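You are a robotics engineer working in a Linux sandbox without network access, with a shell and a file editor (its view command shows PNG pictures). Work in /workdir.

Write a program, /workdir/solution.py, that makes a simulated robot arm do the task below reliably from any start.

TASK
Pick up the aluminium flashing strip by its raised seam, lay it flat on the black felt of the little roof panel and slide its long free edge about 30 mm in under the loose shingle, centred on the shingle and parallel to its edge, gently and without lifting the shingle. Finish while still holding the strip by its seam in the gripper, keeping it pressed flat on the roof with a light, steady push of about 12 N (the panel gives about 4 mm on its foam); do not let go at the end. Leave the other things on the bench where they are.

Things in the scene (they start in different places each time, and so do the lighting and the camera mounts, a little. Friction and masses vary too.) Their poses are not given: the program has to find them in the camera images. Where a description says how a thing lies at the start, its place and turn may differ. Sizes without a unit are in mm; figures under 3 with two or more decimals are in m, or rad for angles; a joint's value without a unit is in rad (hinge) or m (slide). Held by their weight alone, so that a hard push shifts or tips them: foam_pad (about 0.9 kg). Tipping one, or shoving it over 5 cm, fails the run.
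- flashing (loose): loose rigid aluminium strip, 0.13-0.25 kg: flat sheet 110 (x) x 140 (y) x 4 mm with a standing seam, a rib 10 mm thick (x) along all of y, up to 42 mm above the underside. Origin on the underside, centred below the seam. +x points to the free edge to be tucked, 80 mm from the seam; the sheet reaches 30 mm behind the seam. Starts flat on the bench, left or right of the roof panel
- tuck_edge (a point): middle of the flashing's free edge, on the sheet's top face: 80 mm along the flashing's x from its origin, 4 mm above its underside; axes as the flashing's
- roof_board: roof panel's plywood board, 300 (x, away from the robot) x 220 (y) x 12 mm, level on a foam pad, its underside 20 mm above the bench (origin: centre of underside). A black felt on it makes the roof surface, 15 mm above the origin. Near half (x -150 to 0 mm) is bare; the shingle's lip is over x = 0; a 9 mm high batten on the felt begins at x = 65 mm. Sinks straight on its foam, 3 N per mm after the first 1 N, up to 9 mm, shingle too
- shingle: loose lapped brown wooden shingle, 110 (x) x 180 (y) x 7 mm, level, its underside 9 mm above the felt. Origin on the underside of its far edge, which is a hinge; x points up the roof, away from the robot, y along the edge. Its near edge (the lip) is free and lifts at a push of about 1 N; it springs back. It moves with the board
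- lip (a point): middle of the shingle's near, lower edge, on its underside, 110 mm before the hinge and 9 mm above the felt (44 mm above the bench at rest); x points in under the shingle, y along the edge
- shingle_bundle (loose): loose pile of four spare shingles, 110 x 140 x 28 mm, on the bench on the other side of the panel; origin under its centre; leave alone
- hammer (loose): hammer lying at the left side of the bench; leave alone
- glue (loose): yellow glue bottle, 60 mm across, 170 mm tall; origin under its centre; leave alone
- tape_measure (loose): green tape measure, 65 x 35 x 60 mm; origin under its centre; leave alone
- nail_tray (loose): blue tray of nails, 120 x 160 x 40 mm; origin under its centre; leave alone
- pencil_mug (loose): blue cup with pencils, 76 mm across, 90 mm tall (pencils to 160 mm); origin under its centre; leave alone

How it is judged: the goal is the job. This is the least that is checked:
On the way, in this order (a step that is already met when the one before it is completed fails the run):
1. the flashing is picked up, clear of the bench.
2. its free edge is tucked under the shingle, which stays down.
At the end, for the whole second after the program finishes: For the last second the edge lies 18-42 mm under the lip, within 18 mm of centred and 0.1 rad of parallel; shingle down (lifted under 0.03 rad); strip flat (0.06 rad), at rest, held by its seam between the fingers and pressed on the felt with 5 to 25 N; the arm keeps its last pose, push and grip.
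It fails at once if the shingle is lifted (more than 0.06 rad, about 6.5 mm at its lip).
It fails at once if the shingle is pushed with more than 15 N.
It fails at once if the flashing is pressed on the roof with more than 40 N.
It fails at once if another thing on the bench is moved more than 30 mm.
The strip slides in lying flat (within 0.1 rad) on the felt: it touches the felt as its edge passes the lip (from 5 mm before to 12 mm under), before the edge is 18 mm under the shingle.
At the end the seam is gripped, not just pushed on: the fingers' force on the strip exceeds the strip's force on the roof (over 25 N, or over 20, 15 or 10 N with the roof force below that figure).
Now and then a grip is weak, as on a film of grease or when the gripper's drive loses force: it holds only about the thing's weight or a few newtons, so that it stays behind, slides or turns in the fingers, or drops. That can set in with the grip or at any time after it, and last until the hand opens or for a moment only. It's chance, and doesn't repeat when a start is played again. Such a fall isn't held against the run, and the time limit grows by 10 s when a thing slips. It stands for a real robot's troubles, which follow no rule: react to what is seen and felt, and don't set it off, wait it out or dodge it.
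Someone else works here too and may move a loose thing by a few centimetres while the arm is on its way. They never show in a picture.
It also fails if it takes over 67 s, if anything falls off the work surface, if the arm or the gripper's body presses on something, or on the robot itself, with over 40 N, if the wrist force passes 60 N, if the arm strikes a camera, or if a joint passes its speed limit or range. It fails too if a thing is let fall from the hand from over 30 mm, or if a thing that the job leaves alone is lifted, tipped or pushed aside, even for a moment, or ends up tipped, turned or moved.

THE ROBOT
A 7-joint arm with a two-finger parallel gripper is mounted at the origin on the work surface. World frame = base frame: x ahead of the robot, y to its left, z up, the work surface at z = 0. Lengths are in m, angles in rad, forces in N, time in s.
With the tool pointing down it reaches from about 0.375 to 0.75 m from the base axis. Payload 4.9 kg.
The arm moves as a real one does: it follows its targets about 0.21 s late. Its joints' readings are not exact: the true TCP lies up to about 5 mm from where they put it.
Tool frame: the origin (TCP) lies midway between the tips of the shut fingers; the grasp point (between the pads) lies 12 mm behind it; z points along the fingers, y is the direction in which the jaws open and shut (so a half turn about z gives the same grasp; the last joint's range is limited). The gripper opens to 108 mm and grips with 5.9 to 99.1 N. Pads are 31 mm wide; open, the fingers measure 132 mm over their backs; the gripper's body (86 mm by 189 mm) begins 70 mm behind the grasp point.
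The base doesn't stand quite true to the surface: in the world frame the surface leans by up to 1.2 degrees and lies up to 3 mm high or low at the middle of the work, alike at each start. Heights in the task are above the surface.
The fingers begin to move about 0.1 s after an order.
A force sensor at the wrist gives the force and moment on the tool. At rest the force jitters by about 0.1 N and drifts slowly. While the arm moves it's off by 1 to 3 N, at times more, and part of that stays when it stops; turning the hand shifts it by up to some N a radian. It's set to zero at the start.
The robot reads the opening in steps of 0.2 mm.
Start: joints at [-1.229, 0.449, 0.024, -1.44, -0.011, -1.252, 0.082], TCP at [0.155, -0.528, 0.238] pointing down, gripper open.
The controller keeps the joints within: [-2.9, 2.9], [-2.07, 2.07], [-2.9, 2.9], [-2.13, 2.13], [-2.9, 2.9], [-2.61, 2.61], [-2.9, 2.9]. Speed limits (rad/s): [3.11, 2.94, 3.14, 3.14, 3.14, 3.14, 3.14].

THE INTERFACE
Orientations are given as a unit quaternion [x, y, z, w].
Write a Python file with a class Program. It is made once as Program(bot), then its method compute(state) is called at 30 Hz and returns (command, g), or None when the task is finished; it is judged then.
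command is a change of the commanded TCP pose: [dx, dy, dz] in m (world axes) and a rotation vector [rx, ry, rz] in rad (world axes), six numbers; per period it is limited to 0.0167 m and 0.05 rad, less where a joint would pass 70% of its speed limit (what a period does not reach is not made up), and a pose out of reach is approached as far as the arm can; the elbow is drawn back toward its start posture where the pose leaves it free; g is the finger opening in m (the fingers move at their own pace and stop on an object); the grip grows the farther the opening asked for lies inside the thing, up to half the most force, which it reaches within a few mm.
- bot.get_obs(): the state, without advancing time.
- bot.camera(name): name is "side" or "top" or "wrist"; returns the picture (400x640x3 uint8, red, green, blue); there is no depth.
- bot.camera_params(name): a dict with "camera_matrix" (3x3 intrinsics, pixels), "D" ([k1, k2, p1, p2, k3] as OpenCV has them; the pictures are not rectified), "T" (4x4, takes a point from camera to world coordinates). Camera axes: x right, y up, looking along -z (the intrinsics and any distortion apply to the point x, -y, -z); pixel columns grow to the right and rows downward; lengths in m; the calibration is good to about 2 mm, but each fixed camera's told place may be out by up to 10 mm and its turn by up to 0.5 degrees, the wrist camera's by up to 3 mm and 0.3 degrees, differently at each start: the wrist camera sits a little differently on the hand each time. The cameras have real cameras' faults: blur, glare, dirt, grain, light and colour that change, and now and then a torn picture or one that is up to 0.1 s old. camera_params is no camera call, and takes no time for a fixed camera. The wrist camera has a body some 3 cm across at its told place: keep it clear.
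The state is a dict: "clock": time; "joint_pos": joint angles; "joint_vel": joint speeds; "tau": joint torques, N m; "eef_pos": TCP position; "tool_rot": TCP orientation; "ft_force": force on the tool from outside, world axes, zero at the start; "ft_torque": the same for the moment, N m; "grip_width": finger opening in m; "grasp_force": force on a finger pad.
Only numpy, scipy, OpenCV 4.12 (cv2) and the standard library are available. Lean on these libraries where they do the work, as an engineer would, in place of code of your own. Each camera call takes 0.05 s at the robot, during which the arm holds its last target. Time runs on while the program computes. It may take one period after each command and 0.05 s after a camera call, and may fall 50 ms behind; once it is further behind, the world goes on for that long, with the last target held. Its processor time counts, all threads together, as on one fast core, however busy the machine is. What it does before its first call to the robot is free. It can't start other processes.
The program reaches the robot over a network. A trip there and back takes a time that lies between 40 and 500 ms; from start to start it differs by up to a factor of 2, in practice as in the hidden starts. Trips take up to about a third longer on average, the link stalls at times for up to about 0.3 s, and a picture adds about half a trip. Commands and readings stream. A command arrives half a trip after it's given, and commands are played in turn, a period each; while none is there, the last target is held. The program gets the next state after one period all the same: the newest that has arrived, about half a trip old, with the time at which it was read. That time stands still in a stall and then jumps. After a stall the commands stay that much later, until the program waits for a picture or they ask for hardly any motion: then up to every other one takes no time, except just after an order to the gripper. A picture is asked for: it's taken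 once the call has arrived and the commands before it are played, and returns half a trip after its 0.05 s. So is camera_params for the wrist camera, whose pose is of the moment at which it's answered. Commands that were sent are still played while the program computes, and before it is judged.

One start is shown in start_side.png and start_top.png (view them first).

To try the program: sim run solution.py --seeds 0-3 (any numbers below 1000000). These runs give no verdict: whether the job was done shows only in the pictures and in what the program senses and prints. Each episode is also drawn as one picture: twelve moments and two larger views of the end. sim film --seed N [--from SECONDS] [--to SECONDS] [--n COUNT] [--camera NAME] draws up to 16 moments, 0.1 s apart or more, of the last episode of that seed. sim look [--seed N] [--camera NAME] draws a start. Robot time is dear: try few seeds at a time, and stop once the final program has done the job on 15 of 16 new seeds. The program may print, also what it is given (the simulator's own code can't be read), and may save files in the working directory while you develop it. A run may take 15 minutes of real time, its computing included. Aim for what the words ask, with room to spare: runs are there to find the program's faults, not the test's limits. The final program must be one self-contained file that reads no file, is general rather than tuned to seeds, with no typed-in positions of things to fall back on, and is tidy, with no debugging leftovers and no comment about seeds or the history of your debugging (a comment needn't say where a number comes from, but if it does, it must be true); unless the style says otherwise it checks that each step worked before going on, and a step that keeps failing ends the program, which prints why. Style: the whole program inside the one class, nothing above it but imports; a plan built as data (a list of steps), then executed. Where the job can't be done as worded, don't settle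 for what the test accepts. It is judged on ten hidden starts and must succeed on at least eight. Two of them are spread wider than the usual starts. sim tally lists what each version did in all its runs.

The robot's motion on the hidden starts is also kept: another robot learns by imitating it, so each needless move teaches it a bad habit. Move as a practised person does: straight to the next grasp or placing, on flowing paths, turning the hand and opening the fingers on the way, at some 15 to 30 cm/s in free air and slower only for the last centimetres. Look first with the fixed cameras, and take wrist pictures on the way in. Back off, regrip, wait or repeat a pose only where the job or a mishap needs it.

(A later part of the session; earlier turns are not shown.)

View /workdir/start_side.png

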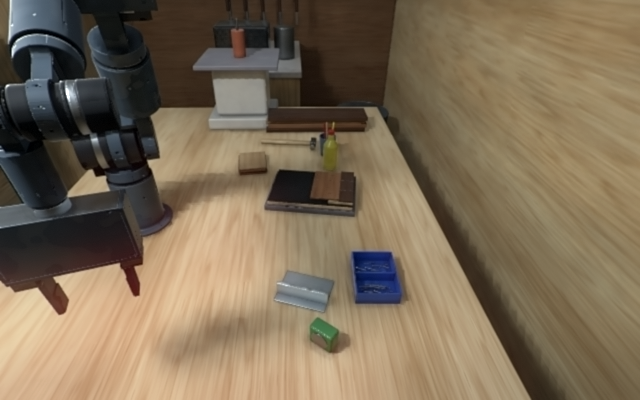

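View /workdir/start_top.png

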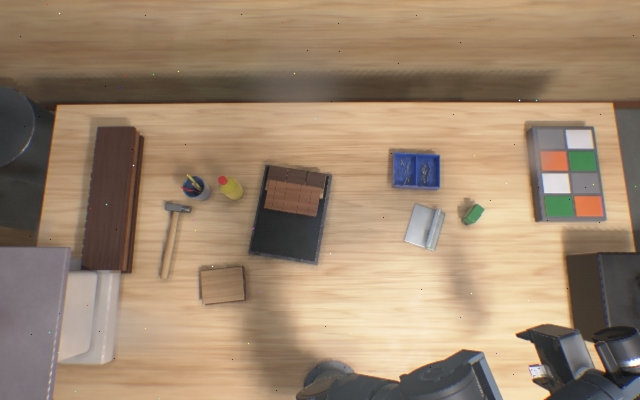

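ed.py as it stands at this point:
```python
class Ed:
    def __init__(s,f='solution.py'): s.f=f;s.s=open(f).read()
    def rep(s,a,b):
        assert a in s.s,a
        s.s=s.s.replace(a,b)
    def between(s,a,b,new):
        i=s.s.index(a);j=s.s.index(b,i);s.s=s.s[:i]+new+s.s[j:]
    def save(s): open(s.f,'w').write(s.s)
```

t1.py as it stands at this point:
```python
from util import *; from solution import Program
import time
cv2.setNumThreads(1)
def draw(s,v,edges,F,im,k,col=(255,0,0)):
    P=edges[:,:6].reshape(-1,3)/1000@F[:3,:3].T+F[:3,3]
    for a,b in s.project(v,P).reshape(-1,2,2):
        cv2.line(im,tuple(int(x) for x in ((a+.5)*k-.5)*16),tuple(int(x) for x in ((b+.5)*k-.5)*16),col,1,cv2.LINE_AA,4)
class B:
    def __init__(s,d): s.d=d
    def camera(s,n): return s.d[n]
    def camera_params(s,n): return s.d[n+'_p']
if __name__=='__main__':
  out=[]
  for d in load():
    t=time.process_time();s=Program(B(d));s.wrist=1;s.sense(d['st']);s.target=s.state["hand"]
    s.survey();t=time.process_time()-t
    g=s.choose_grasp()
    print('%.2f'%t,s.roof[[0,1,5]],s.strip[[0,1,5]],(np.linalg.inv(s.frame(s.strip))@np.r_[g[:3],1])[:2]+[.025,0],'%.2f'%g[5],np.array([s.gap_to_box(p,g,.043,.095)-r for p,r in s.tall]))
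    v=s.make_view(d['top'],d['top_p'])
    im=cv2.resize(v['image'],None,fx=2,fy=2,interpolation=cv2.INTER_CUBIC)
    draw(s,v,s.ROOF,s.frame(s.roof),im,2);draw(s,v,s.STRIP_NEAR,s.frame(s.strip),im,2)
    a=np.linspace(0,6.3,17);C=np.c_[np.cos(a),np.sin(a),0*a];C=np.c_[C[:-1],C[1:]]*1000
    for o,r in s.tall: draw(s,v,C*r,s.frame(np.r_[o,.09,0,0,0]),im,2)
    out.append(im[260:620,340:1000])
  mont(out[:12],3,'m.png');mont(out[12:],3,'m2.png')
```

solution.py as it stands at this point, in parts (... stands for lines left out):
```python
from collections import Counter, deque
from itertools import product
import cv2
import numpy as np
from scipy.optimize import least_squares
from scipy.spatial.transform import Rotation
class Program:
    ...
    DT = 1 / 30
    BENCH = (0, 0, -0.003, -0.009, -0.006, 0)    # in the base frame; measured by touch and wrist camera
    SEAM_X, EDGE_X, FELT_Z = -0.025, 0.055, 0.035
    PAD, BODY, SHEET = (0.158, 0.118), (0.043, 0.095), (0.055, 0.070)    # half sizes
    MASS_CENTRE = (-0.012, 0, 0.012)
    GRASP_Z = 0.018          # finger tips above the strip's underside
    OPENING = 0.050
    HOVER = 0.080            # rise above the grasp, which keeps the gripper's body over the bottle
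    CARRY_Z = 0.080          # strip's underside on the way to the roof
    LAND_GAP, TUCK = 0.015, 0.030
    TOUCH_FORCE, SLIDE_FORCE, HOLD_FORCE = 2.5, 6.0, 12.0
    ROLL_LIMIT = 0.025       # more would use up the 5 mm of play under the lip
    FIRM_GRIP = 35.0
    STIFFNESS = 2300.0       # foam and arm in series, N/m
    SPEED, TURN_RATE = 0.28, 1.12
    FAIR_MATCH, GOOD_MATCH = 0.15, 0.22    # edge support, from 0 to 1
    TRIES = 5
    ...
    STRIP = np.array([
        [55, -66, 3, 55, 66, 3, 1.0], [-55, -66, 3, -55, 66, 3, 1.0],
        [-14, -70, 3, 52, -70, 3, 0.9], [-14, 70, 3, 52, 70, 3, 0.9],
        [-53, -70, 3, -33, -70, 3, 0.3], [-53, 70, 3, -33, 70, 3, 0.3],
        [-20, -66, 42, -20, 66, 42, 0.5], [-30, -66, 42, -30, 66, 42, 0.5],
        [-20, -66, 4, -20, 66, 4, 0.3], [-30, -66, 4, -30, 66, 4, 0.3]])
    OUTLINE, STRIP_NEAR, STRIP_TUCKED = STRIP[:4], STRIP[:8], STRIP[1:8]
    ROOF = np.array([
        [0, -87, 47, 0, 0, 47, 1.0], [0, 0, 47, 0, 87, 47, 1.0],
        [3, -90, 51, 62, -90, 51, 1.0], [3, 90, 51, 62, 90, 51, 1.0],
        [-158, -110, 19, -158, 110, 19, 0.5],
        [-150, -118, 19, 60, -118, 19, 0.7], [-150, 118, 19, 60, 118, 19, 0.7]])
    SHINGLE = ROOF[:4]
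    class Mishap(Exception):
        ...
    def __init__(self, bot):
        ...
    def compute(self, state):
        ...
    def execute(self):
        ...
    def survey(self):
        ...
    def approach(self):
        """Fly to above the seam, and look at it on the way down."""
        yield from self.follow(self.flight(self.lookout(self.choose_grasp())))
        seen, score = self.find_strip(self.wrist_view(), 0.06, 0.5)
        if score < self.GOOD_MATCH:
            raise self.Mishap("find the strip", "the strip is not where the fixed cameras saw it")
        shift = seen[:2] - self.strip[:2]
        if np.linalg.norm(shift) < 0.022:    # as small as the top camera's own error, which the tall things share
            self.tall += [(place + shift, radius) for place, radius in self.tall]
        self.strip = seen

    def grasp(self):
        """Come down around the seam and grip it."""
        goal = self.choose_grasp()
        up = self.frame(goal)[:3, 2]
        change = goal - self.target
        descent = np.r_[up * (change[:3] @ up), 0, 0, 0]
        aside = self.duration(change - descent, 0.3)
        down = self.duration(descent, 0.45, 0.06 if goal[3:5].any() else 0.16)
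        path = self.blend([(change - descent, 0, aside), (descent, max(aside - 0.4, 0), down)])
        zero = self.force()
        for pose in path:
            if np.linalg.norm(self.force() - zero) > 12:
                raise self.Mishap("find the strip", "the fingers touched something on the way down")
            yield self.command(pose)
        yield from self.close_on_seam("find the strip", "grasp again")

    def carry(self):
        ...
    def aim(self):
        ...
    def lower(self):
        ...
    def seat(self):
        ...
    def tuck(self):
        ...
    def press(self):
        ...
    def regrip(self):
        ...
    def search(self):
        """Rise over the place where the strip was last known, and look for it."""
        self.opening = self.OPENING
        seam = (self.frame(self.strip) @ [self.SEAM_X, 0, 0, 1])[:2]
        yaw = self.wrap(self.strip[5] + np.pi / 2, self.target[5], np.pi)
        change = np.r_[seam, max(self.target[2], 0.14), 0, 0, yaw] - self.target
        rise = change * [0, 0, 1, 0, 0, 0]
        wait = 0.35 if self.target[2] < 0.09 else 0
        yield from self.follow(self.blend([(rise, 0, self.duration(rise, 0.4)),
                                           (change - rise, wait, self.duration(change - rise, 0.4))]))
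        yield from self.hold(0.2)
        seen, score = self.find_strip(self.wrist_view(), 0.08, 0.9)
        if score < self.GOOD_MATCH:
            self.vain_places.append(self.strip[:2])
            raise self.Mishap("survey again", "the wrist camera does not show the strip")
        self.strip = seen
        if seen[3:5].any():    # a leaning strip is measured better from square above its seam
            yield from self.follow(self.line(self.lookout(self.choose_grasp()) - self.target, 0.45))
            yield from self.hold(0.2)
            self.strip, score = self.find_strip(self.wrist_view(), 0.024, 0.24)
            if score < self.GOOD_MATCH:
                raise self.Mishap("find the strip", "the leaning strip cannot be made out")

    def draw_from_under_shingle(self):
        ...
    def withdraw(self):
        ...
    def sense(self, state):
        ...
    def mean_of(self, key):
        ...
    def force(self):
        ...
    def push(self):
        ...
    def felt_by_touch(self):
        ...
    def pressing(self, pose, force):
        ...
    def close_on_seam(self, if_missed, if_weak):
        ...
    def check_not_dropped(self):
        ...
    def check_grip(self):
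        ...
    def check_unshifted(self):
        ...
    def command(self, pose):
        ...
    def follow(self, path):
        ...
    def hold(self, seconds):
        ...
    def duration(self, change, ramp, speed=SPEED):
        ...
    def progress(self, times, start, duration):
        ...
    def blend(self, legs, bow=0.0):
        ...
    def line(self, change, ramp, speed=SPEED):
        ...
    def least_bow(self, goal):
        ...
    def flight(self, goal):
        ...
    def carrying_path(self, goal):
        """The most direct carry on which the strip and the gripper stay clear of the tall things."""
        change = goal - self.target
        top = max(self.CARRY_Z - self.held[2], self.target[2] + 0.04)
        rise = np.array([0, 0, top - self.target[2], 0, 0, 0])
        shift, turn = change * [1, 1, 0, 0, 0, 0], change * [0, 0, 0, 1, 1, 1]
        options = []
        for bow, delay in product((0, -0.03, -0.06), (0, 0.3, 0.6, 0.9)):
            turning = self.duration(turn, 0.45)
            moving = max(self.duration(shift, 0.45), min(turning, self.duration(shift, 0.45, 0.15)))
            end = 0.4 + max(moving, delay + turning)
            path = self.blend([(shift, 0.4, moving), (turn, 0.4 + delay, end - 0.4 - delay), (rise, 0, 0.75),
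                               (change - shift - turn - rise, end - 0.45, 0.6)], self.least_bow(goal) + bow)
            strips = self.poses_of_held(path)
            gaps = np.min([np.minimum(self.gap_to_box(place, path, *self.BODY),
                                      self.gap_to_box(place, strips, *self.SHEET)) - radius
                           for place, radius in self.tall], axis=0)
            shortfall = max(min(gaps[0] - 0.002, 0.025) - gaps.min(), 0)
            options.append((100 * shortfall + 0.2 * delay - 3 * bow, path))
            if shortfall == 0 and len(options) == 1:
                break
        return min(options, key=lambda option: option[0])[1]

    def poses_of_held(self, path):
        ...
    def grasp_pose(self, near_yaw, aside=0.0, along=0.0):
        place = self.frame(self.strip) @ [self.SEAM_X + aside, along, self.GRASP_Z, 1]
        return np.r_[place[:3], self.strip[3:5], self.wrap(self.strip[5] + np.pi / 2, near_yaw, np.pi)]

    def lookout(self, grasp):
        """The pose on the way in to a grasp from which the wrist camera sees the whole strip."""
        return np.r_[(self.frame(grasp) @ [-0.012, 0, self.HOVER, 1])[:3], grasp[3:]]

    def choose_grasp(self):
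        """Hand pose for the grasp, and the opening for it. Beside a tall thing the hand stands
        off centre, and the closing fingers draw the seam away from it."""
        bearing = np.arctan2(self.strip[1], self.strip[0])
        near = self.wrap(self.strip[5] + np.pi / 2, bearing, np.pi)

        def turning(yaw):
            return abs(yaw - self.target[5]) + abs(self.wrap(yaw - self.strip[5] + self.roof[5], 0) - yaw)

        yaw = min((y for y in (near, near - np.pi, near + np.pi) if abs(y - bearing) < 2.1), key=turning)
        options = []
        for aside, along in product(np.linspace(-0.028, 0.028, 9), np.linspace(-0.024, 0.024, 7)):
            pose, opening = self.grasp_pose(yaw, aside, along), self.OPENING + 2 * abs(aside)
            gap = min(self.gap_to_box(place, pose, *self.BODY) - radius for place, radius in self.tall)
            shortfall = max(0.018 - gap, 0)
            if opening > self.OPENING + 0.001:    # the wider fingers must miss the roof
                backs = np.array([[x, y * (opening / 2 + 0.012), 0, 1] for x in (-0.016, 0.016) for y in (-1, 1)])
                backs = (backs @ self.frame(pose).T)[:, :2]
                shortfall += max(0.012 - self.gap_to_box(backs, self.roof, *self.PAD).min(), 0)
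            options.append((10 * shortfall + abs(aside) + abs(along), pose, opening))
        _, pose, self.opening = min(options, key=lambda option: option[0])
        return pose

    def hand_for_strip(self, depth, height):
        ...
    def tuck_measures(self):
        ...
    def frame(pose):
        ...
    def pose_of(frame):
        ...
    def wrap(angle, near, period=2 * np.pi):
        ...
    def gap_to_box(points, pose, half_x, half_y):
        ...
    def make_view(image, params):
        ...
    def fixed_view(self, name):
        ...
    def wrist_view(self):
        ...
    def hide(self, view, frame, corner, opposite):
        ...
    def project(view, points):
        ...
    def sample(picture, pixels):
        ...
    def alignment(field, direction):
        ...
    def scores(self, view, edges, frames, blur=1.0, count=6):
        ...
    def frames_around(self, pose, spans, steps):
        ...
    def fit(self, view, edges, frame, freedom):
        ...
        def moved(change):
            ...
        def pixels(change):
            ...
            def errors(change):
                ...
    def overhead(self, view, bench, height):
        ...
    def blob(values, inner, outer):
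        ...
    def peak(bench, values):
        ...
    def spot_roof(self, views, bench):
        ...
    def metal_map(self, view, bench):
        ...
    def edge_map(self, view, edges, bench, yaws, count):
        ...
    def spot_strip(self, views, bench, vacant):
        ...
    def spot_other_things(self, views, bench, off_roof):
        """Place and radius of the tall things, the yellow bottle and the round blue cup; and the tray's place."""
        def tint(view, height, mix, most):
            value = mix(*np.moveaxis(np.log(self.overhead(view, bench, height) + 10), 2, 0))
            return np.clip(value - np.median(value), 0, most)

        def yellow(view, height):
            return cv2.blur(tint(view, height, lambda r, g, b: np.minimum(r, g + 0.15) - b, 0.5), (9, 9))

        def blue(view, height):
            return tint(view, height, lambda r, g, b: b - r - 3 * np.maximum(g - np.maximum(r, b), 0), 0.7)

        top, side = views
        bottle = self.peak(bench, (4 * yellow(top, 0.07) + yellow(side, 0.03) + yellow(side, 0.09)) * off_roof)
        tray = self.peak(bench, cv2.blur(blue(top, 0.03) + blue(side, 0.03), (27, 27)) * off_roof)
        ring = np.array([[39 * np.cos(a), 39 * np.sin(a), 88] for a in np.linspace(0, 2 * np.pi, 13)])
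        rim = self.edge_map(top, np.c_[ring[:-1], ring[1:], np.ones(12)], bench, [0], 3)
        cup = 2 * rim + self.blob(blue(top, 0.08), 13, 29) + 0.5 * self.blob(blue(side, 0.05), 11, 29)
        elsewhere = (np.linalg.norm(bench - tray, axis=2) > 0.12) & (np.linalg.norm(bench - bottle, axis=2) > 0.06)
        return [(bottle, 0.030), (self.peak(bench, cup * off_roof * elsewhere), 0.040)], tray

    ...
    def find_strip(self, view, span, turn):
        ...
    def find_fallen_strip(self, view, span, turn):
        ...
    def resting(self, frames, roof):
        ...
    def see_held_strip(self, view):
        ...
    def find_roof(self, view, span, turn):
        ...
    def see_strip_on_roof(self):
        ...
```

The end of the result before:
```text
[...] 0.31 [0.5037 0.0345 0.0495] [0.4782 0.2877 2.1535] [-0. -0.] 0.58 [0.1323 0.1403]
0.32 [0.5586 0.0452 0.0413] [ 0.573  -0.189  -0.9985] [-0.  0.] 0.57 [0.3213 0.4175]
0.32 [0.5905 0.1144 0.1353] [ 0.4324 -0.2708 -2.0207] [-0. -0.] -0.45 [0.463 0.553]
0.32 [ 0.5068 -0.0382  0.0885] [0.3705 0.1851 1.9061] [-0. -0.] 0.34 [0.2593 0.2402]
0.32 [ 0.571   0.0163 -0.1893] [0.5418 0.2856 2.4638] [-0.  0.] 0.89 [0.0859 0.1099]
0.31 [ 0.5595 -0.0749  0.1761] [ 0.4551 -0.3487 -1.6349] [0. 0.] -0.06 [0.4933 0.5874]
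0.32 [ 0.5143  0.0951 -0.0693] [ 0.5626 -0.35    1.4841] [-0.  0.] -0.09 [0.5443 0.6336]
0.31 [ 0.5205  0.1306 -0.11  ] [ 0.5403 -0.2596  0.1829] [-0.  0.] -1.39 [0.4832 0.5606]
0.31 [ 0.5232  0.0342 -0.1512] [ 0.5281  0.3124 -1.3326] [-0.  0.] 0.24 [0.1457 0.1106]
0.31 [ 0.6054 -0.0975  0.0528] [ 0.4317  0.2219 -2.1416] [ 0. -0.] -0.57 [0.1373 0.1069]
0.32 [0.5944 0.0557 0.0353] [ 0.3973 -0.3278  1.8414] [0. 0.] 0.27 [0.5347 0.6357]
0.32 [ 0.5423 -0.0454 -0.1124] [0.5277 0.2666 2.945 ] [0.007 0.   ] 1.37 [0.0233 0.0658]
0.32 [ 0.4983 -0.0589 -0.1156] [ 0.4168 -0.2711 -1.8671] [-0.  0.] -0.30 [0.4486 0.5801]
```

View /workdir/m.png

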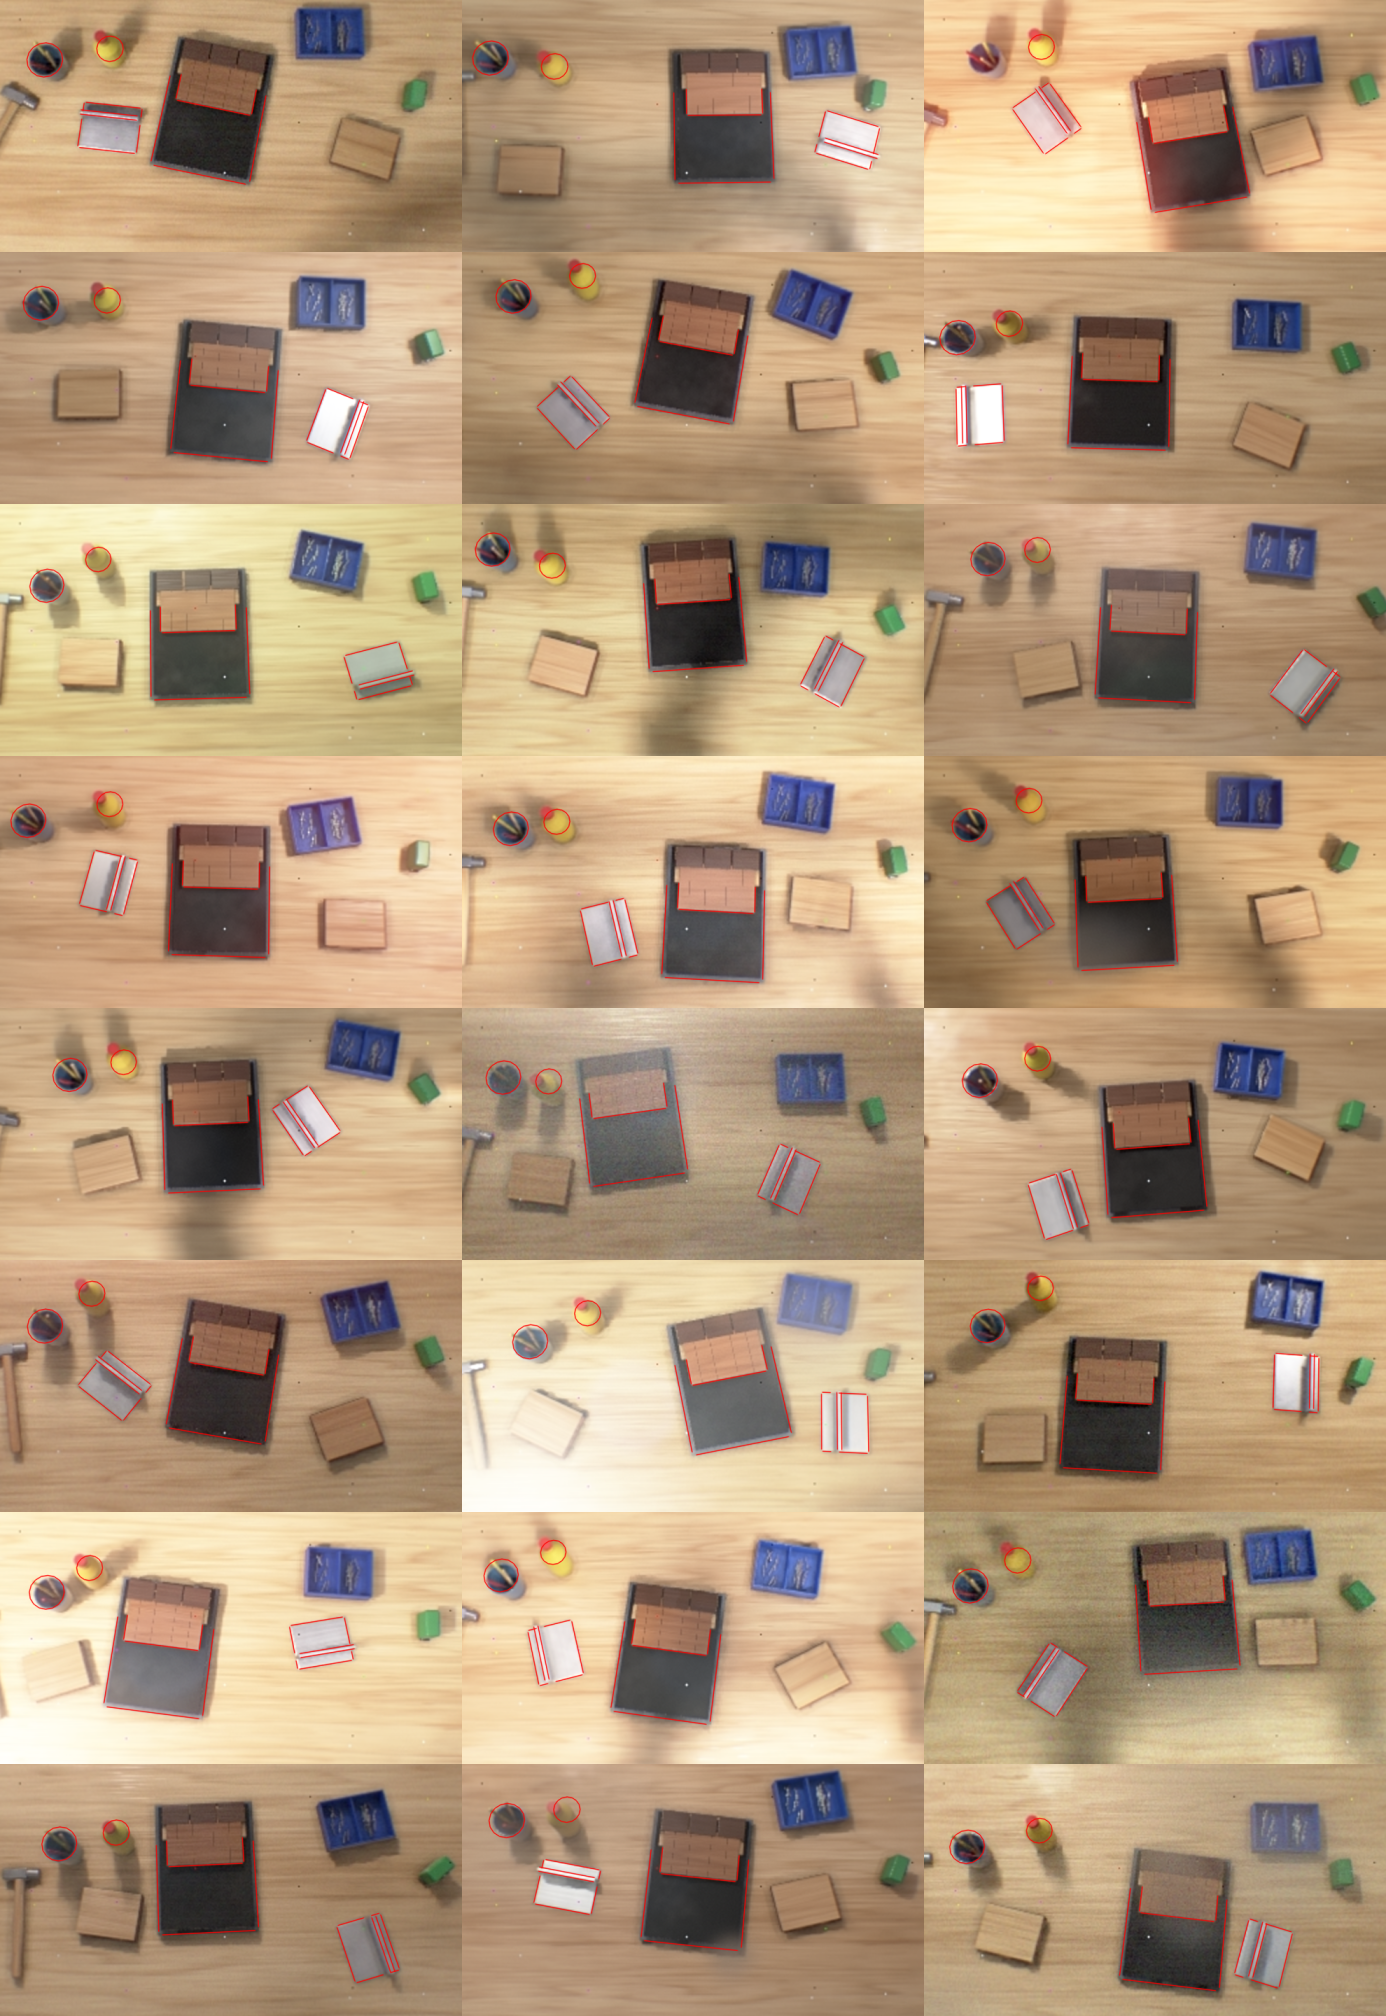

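```bash
cd /workdir; python3 - <<'E'
from ed import Ed
e=Ed()
e.between("    def choose_grasp(self):","        options = []\n        for aside",'''    def choose_yaw(self):
        """Of the two half turns that fit the seam, the one that needs less turning on the whole job."""
        bearing = np.arctan2(self.strip[1], self.strip[0])
        near = self.wrap(self.strip[5] + np.pi / 2, bearing, np.pi)

        def turning(yaw):
            return abs(yaw - self.target[5]) + abs(self.wrap(yaw - self.strip[5] + self.roof[5], 0) - yaw)

        return min((yaw for yaw in (near, near - np.pi, near + np.pi) if abs(yaw - bearing) < 2.1), key=turning)

    def choose_grasp(self, near_yaw):
        """Hand pose for the grasp, and the opening for it. Beside a tall thing the hand stands
        off centre, and the closing fingers draw the seam away from it."""
''')
e.rep("self.grasp_pose(yaw, aside","self.grasp_pose(near_yaw, aside")
e.rep("self.flight(self.lookout(self.choose_grasp()))","self.flight(self.lookout(self.choose_grasp(self.choose_yaw())))")
e.rep("self.lookout(self.choose_grasp())","self.lookout(self.choose_grasp(yaw))")
e.rep("goal = self.choose_grasp()","goal = self.choose_grasp(self.target[5])")
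e.rep('''        elsewhere = (''','''        cup += 0.5 * self.blob(tint(top, 0.08, lambda r, g, b: -g, 0.7), 13, 29)
        cup -= 2 * cv2.blur(tint(top, 0.05, lambda r, g, b: g - np.maximum(r, b), 0.5), (13, 13))
        elsewhere = (''')
e.rep("the round blue cup;","the round, dark, blue cup;")
e.save()
E
sed -i 's/s.choose_grasp()/s.choose_grasp(s.choose_yaw())/; s/for p,r in s.tall\]))/for p,r in s.tall]),s.tall[1][0])/' t1.py; sed -i "s#'data/p#'data*/p#" util.py; OMP_NUM_THREADS=1 python3 t1.py | awk -F'[' '{printf "%s", $NF " "}'; echo; sim run solution.py --seeds 200-207
```

```text
0.67 0.38] 0.67 0.43] 0.69  0.385] 0.71 0.41] 0.695 0.41 ] 0.63  0.415] 0.65  0.425] 0.7   0.445] 0.69  0.385] 0.665 0.45 ] 0.68  0.385] 0.675 0.395] 0.67  0.375] 0.67  0.405] 0.65  0.365] 0.675 0.43 ] 0.645 0.38 ] 0.69  0.385] 0.635 0.39 ] 0.7   0.425] 0.64 0.4 ] 0.64 0.39] 0.67 0.39] 0.655 0.43 ] 0.73 0.44] 0.67 0.41] 0.67  0.435] 0.68 0.41] 0.69 0.42] 0.65 0.4 ] 0.655 0.385] 0.635 0.44 ] 0.64  0.405] 0.71  0.425] 0.64 0.4 ] 0.655 0.4  ] 0.64  0.435] 0.62  0.415] 0.72 0.43] 0.66  0.445] 0.64 0.42] 0.68 0.4 ] 0.68 0.42] 0.71  0.435] 0.705 0.405] 0.69 0.43] 0.625 0.385] 0.7  0.41] 
seed 200: ran (15.2 s, 0.35 s of it while the program computed)
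  peaks (forces smoothed over 0.04 s; joint_speed as a share of its limit): {'wrist_N': 14.59, 'joint_speed': 0.18}
  printed:
    Done: the edge is 28.0 mm under the lip, 0.2 mm off centre, -0.010 rad off parallel, pressed with 14.2 N.
seed 201: ran (16.7 s, 0.34 s of it while the program computed)
  peaks (forces smoothed over 0.04 s; joint_speed as a share of its limit): {'wrist_N': 12.16, 'joint_speed': 0.29}
  printed:
    7.2 s, 'carry': the grip went weak before the strip was up; grasp again.
    Done: the edge is 28.1 mm under the lip, -0.2 mm off centre, -0.008 rad off parallel, pressed with 11.7 N.
seed 202: ran (14.78 s, 0.35 s of it while the program computed)
  peaks (forces smoothed over 0.04 s; joint_speed as a share of its limit): {'wrist_N': 11.79, 'joint_speed': 0.32}
  printed:
    Done: the edge is 30.1 mm under the lip, 0.1 mm off centre, 0.006 rad off parallel, pressed with 11.3 N.
seed 203: ran (17.45 s, 0.34 s of it while the program computed)
  peaks (forces smoothed over 0.04 s; joint_speed as a share of its limit): {'wrist_N': 13.86, 'joint_speed': 0.24}; upsets: ['flashing was moved 23 mm at 5.1 s']
  printed:
    Done: the edge is 28.2 mm under the lip, -0.2 mm off centre, 0.004 rad off parallel, pressed with 13.3 N.
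seed 204: ran (15.93 s, 0.35 s of it while the program computed)
  peaks (forces smoothed over 0.04 s; joint_speed as a share of its limit): {'wrist_N': 12.41, 'joint_speed': 0.44}
  printed:
    Done: the edge is 30.0 mm under the lip, 0.4 mm off centre, -0.004 rad off parallel, pressed with 12.0 N.
seed 205: ran (14.09 s, 0.32 s of it while the program computed)
  peaks (forces smoothed over 0.04 s; joint_speed as a share of its limit): {'wrist_N': 13.22, 'joint_speed': 0.37}; upsets: ['flashing was moved 21 mm at 4.1 s']
  printed:
    Done: the edge is 29.2 mm under the lip, 0.1 mm off centre, -0.006 rad off parallel, pressed with 12.1 N.
seed 206: ran (13.08 s, 0.33 s of it while the program computed)
  peaks (forces smoothed over 0.04 s; joint_speed as a share of its limit): {'wrist_N': 12.02, 'joint_speed': 0.27}; upsets: ['flashing was moved 22 mm at 2.7 s']
  printed:
    Done: the edge is 28.8 mm under the lip, 0.4 mm off centre, 0.000 rad off parallel, pressed with 11.9 N.
seed 207: ran (13.37 s, 0.31 s of it while the program computed)
  peaks (forces smoothed over 0.04 s; joint_speed as a share of its limit): {'wrist_N': 13.98, 'joint_speed': 0.39}; upsets: ['flashing was moved 16 mm at 2.2 s']
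  printed:
    Done: the edge is 29.7 mm under the lip, 0.2 mm off centre, 0.003 rad off parallel, pressed with 13.4 N.
seed 200 drawn, picture: /workdir/pics/film_83_200.png
seed 201 drawn, picture: /workdir/pics/film_83_201.png
seed 202 drawn, picture: /workdir/pics/film_83_202.png
seed 203 drawn, picture: /workdir/pics/film_83_203.png
seed 204 drawn, picture: /workdir/pics/film_83_204.png
seed 205 drawn, picture: /workdir/pics/film_83_205.png
seed 206 drawn, picture: /workdir/pics/film_83_206.png
seed 207 drawn, picture: /workdir/pics/film_83_207.png
8 run
```

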